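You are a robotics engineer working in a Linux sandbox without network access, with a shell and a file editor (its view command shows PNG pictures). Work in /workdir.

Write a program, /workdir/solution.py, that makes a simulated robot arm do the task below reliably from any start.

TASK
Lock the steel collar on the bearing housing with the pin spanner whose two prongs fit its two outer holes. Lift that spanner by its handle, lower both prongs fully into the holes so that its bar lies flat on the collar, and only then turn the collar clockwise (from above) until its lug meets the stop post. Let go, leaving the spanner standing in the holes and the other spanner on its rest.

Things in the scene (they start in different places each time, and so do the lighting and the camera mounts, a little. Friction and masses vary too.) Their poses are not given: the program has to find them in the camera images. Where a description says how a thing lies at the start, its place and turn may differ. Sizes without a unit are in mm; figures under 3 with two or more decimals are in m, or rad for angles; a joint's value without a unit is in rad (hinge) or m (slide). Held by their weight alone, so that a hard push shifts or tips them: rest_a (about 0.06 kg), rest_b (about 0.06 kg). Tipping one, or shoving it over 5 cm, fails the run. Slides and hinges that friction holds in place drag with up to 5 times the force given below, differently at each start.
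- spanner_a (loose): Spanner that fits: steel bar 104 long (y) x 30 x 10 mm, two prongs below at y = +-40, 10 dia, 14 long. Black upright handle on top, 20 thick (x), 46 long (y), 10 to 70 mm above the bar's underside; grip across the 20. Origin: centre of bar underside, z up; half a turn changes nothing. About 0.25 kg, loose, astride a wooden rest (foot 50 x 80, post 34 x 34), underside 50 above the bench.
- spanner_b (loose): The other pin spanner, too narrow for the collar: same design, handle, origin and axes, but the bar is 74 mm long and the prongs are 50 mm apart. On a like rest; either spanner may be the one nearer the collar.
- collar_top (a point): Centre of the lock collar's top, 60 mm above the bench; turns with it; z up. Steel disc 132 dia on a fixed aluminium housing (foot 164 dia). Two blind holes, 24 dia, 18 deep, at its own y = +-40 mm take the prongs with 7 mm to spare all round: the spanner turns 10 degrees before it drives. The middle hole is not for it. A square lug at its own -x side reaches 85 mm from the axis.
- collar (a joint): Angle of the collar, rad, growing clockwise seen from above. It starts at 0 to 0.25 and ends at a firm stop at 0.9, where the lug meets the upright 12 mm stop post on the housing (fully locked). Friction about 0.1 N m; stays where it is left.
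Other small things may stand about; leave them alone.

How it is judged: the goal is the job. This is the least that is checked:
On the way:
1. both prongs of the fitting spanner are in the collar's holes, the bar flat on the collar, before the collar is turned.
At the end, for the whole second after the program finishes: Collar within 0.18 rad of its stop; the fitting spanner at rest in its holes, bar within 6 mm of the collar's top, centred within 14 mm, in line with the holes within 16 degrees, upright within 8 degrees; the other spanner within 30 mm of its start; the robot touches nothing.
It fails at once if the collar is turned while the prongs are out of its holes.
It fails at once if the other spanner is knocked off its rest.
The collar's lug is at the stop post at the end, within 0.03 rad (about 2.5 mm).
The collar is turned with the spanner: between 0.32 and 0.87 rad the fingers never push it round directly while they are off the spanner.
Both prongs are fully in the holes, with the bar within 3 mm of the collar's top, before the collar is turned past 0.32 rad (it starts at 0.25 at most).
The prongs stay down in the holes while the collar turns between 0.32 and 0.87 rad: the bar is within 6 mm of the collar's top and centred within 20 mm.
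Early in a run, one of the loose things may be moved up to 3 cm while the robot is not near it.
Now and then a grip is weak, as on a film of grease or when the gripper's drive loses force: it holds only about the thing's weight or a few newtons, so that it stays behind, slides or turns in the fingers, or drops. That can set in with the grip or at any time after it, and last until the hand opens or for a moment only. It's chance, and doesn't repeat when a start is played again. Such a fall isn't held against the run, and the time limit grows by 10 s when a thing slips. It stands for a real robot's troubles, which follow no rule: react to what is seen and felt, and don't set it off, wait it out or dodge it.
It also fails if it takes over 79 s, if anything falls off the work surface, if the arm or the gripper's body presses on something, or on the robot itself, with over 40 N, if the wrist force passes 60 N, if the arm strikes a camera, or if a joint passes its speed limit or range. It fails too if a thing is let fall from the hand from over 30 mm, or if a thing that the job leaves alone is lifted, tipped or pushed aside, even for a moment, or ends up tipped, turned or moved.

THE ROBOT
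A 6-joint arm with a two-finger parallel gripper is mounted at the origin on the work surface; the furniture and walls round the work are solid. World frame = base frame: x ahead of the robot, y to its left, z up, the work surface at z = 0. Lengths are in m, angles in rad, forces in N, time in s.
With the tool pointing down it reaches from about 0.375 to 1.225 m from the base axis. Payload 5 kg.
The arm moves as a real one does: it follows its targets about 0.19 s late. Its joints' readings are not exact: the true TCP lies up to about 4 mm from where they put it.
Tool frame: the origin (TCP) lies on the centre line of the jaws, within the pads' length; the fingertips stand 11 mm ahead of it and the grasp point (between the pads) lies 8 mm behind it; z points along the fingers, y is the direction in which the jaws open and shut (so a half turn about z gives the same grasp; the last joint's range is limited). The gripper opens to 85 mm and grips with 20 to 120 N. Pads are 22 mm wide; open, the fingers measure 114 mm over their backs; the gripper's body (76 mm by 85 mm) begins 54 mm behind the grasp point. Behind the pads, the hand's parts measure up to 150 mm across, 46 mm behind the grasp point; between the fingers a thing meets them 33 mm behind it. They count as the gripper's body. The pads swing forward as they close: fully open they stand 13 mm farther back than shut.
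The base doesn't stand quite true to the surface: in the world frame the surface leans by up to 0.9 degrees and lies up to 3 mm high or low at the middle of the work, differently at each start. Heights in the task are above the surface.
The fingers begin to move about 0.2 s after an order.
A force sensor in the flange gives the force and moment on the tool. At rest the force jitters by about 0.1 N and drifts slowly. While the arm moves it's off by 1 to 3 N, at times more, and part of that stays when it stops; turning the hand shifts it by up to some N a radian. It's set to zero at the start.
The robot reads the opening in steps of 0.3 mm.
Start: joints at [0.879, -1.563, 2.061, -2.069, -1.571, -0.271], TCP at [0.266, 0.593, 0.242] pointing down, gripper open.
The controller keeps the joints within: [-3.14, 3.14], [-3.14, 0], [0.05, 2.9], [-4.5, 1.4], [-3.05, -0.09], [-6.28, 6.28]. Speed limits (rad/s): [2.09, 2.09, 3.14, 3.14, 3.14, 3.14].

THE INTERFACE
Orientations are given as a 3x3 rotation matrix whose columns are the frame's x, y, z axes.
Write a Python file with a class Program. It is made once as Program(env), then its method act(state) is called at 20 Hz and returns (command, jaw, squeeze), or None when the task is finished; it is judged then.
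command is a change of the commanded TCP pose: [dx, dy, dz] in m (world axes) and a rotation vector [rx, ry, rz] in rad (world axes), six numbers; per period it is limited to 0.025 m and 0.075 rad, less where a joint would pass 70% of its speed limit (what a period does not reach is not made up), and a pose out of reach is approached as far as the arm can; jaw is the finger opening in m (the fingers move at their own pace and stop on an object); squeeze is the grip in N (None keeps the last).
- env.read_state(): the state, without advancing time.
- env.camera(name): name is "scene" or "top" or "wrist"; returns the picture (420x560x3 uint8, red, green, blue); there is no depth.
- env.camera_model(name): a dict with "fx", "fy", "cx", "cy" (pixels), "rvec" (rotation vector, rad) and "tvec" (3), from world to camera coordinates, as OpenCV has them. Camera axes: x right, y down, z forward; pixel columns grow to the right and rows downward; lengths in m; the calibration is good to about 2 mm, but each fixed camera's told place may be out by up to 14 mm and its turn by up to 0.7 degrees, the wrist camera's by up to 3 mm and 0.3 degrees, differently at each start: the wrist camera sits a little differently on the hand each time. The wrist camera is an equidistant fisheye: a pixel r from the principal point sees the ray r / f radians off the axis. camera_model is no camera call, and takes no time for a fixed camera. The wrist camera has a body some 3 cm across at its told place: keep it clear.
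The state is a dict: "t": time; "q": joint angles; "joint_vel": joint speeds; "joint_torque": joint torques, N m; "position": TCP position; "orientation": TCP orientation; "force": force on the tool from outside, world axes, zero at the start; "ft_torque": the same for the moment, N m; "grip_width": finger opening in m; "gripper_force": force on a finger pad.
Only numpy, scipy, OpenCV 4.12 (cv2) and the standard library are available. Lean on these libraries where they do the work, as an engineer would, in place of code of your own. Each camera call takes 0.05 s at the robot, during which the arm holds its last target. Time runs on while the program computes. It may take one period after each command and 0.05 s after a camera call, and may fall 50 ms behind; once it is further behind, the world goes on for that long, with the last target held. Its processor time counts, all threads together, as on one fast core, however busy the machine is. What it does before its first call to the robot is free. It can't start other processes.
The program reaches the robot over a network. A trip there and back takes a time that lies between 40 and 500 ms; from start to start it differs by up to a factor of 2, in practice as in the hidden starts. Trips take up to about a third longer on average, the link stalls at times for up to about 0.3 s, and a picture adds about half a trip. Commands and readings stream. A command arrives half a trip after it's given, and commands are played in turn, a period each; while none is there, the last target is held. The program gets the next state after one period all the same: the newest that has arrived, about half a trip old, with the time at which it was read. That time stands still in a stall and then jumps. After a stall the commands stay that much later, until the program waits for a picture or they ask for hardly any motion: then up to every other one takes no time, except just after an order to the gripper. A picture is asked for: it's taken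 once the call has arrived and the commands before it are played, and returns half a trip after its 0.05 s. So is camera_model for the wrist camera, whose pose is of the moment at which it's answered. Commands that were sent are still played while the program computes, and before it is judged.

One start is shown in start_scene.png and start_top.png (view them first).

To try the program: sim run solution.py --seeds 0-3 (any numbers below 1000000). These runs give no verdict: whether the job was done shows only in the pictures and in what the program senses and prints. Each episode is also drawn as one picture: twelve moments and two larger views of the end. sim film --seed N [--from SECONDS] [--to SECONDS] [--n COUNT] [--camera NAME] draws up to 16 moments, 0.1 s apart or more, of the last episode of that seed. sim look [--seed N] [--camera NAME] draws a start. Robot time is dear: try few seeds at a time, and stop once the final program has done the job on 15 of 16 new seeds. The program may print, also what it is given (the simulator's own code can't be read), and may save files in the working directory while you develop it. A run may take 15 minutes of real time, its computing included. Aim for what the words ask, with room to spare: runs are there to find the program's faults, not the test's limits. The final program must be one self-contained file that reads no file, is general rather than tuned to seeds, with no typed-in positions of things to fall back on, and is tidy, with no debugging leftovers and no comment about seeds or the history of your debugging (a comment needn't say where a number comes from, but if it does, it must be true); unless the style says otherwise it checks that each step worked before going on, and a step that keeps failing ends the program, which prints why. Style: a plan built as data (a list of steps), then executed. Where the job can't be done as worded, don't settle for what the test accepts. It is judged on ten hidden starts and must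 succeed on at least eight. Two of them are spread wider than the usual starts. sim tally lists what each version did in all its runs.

View /workdir/start_scene.png

View /workdir/start_top.png

```bash
cd /workdir; ls -la; sim --help; sim run --help; sim look --help; sim film --help; nproc; python3 -V
```

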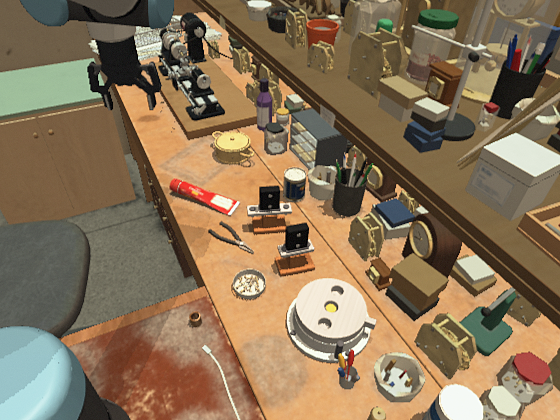

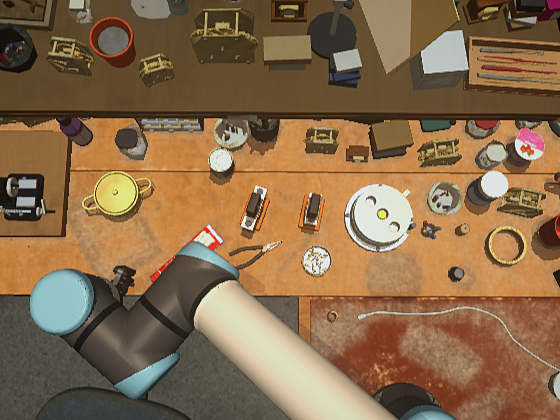

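```text
total 820
drwxr-xr-x  3 agent agent   4096 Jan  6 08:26 .
drwxr-xr-x 23 root  root    4096 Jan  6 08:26 ..
drwxr-xr-x  2 agent agent   4096 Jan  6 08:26 pics
-rw-r--r--  1 agent agent 430227 Jan  1  1970 start_scene.png
-rw-r--r--  1 agent agent 390750 Jan  1  1970 start_top.png
usage: sim [-h] {run,look,film,tally} ...

positional arguments:
  {run,look,film,tally}

options:
  -h, --help            show this help message and exit
usage: sim run [-h] [--seeds SEEDS] [--film] program

positional arguments:
  program

options:
  -h, --help     show this help message and exit
  --seeds SEEDS
  --film
usage: sim look [-h] [--seed SEED] [--camera CAMERA]

options:
  -h, --help       show this help message and exit
  --seed SEED
  --camera CAMERA
usage: sim film [-h] [--seed SEED] [--from START] [--to STOP] [--n N]
                [--camera CAMERA]

options:
  -h, --help       show this help message and exit
  --seed SEED
  --from START
  --to STOP
  --n N
  --camera CAMERA
4
Python 3.13.15
```

```bash
cd /workdir; for s in 1 2 3 4 5 6; do sim look --seed $s --camera top; done; sim look --seed 1 --camera wrist; sim look --seed 1; ls pics; sim tally; python3 -c "import cv2,scipy,numpy;print(cv2.__version__,scipy.__version__,numpy.__version__)"; python3 -c "import matplotlib"
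```

```text
picture: /workdir/pics/look_1.png
picture: /workdir/pics/look_2.png
picture: /workdir/pics/look_3.png
picture: /workdir/pics/look_4.png
picture: /workdir/pics/look_5.png
picture: /workdir/pics/look_6.png
picture: /workdir/pics/look_7.png
picture: /workdir/pics/look_8.png
look_1.png
look_2.png
look_3.png
look_4.png
look_5.png
look_6.png
look_7.png
look_8.png
no runs yet
4.12.0 1.16.1 2.3.5
Traceback (most recent call last):
  File "<string>", line 1, in <module>
    import matplotlib
ModuleNotFoundError: No module named 'matplotlib'
```

```bash
cd /workdir; python3 -c "
import cv2,numpy as np
im=[cv2.imread(f'pics/look_{i}.png') for i in range(1,9)]
print([i.shape for i in im])
cv2.imwrite('m.png',np.vstack([np.hstack(im[0:3]),np.hstack(im[3:6]),np.hstack(im[6:8]+[im[0]*0])]))"
```

View /workdir/m.png

```text
[(420, 560, 3), (420, 560, 3), (420, 560, 3), (420, 560, 3), (420, 560, 3), (420, 560, 3), (420, 560, 3), (420, 560, 3)]
```

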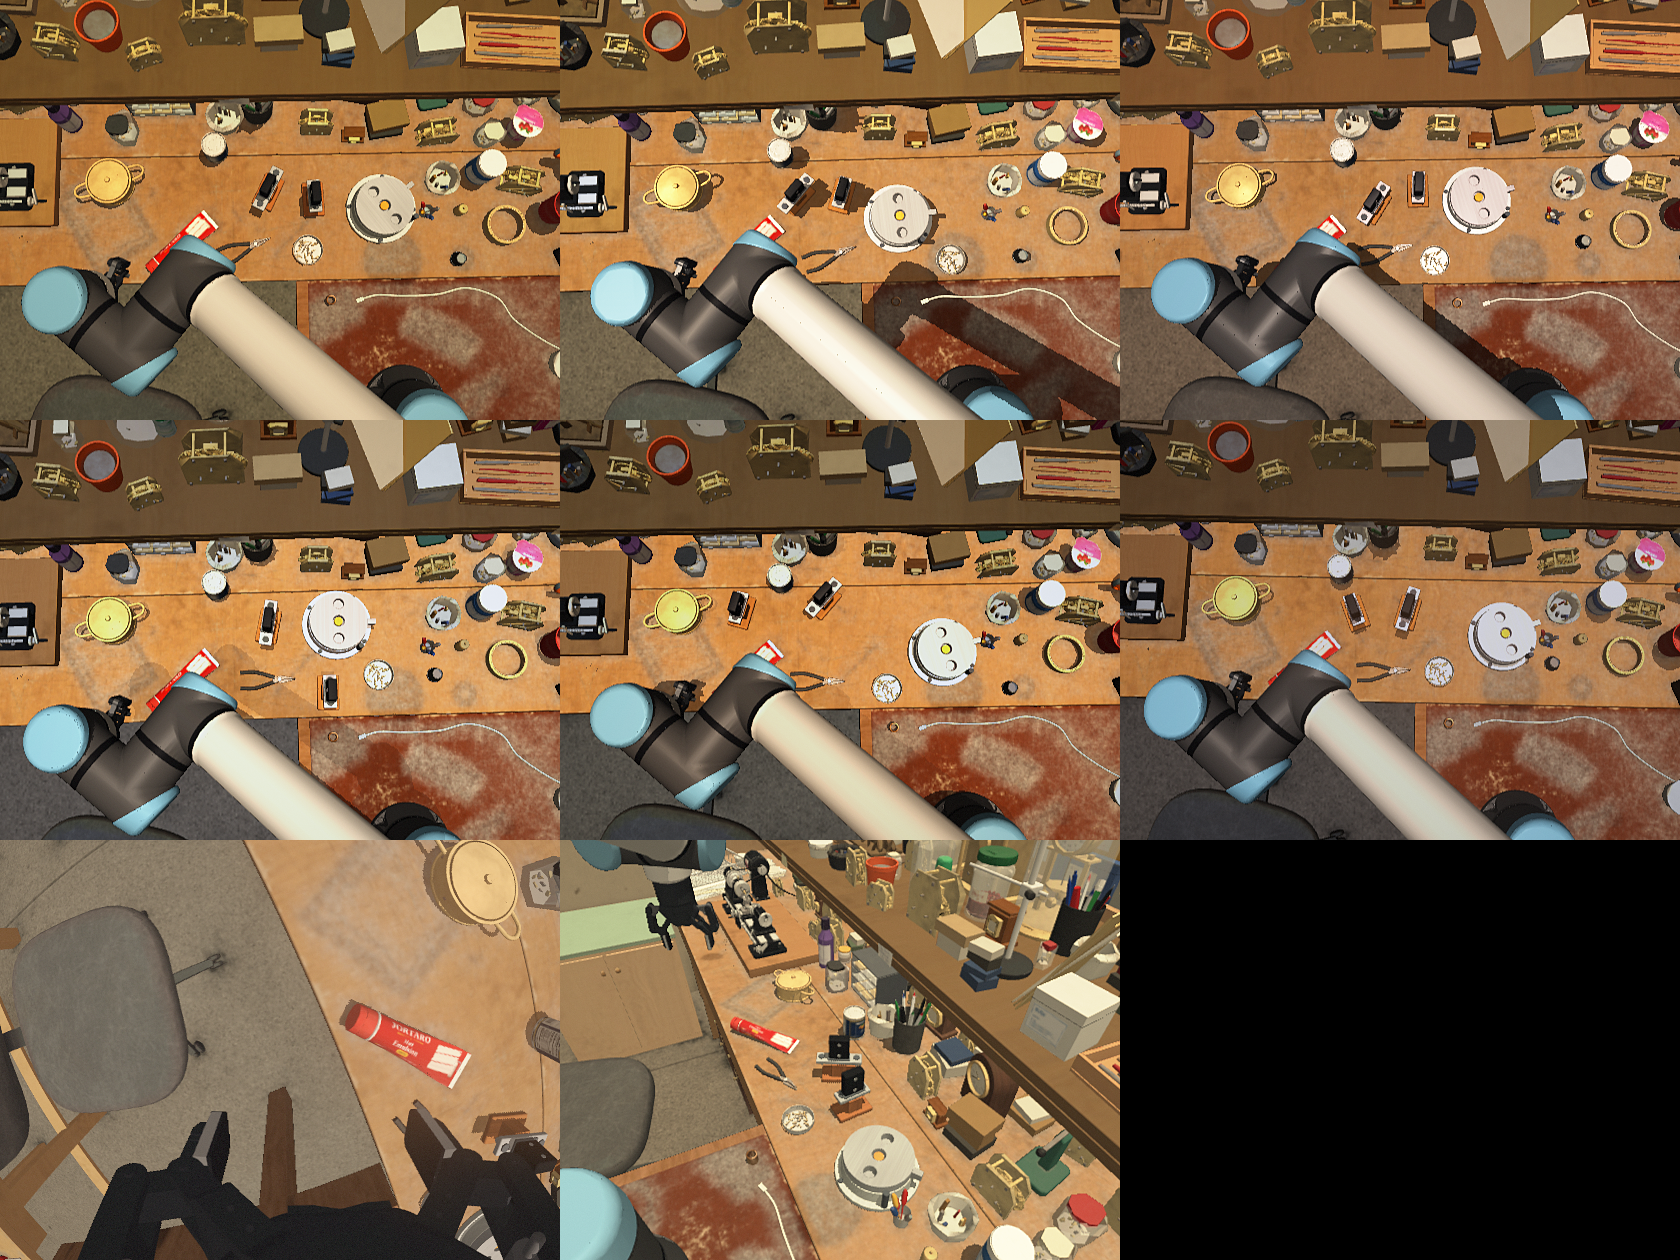

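```bash
cd /workdir; mkdir -p d; cat > p0.py <<'E'
import numpy as np, cv2, pickle, time
np.set_printoptions(precision=4,suppress=True)
class Program:
    def __init__(s,env):
        s.env=env
    def act(s,st):
        print(st)
        out={'st':st}
        for n in ('scene','top','wrist'):
            m=s.env.camera_model(n); im=s.env.camera(n); out[n]=(im,m)
            R=cv2.Rodrigues(np.array(m['rvec'],float))[0]; C=-R.T@np.array(m['tvec'])
            print(n,m,C,R.T,s.env.read_state()['t'])
        Rt=np.array(st['orientation']);print(Rt.T@(C-st['position']),Rt.T@R.T)
        pickle.dump(out,open('/workdir/d/p0.pkl','wb'))
        return None
E
sim run p0.py --seeds 1
```

```text
seed 1: ran (3.88 s)
  peaks (forces smoothed over 0.04 s; joint_speed as a share of its limit): {'wrist_N': 0.02, 'joint_speed': 0.0}
  printed:
    {'t': 0.0, 'q': array([ 0.879 , -1.5633,  2.0612, -2.0688, -1.5708, -0.271 ]), 'joint_vel': array([-0.0002,  0.0002, -0.0008,  0.0001,  0.0008,  0.0005]), 'joint_torque': array([ -0.658 , -40.9649, -41.6953,  -4.1537,   0.0084,   0.0202]), 'position': array([0.2655, 0.5933, 0.2423]), 'orientation': array([[ 0.4085,  0.9128,  0.0001],
           [ 0.9128, -0.4085,  0.0001],
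           [ 0.0001,  0.    , -1.    ]]), 'force': array([0., 0., 0.]), 'ft_torque': array([0.0103, 0.0069, 0.0039]), 'gripper_force': 0.0, 'grip_width': 0.085344}
    scene {'fx': 415.5778863332034, 'fy': 415.5778863332034, 'cx': 273.6997214438751, 'cy': 211.92575901159148, 'rvec': array([ 2.2738, -0.5046,  0.2016]), 'tvec': array([-0.3217,  0.3842,  0.6436])} [ 0.2136 -0.3284  0.7154] [[ 0.9085 -0.2936  0.2975]
     [-0.4177 -0.6151  0.6687]
     [-0.0133 -0.7318 -0.6814]] 0.475
    top {'fx': 589.8419082275342, 'fy': 589.8419082275342, 'cx': 277.4719117397233, 'cy': 207.9131003097018, 'rvec': array([ 2.1339, -2.1745,  0.1421]), 'tvec': array([0.3013, 0.4399, 1.3309])} [0.2683 0.296  1.3769] [[-0.0188 -0.9913  0.1303]
     [-0.9998  0.0187 -0.0022]
     [-0.0002 -0.1304 -0.9915]] 1.1917
    wrist {'fx': 325.19226210127806, 'fy': 325.19226210127806, 'cx': 285.5230007518596, 'cy': 208.38425066151595, 'rvec': array([-2.7668,  0.5915,  0.0951]), 'tvec': array([0.0192, 0.5758, 0.5838])} [0.2808 0.6734 0.3747] [[ 0.9126 -0.3884 -0.128 ]
     [-0.4089 -0.8669 -0.2851]
     [-0.0002  0.3125 -0.9499]] 2.3583
    [ 0.0794 -0.0188 -0.1323] [[-0.0005 -0.9499 -0.3126]
     [ 1.     -0.0004 -0.0004]
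     [ 0.0003 -0.3126  0.9499]]
1 run
```

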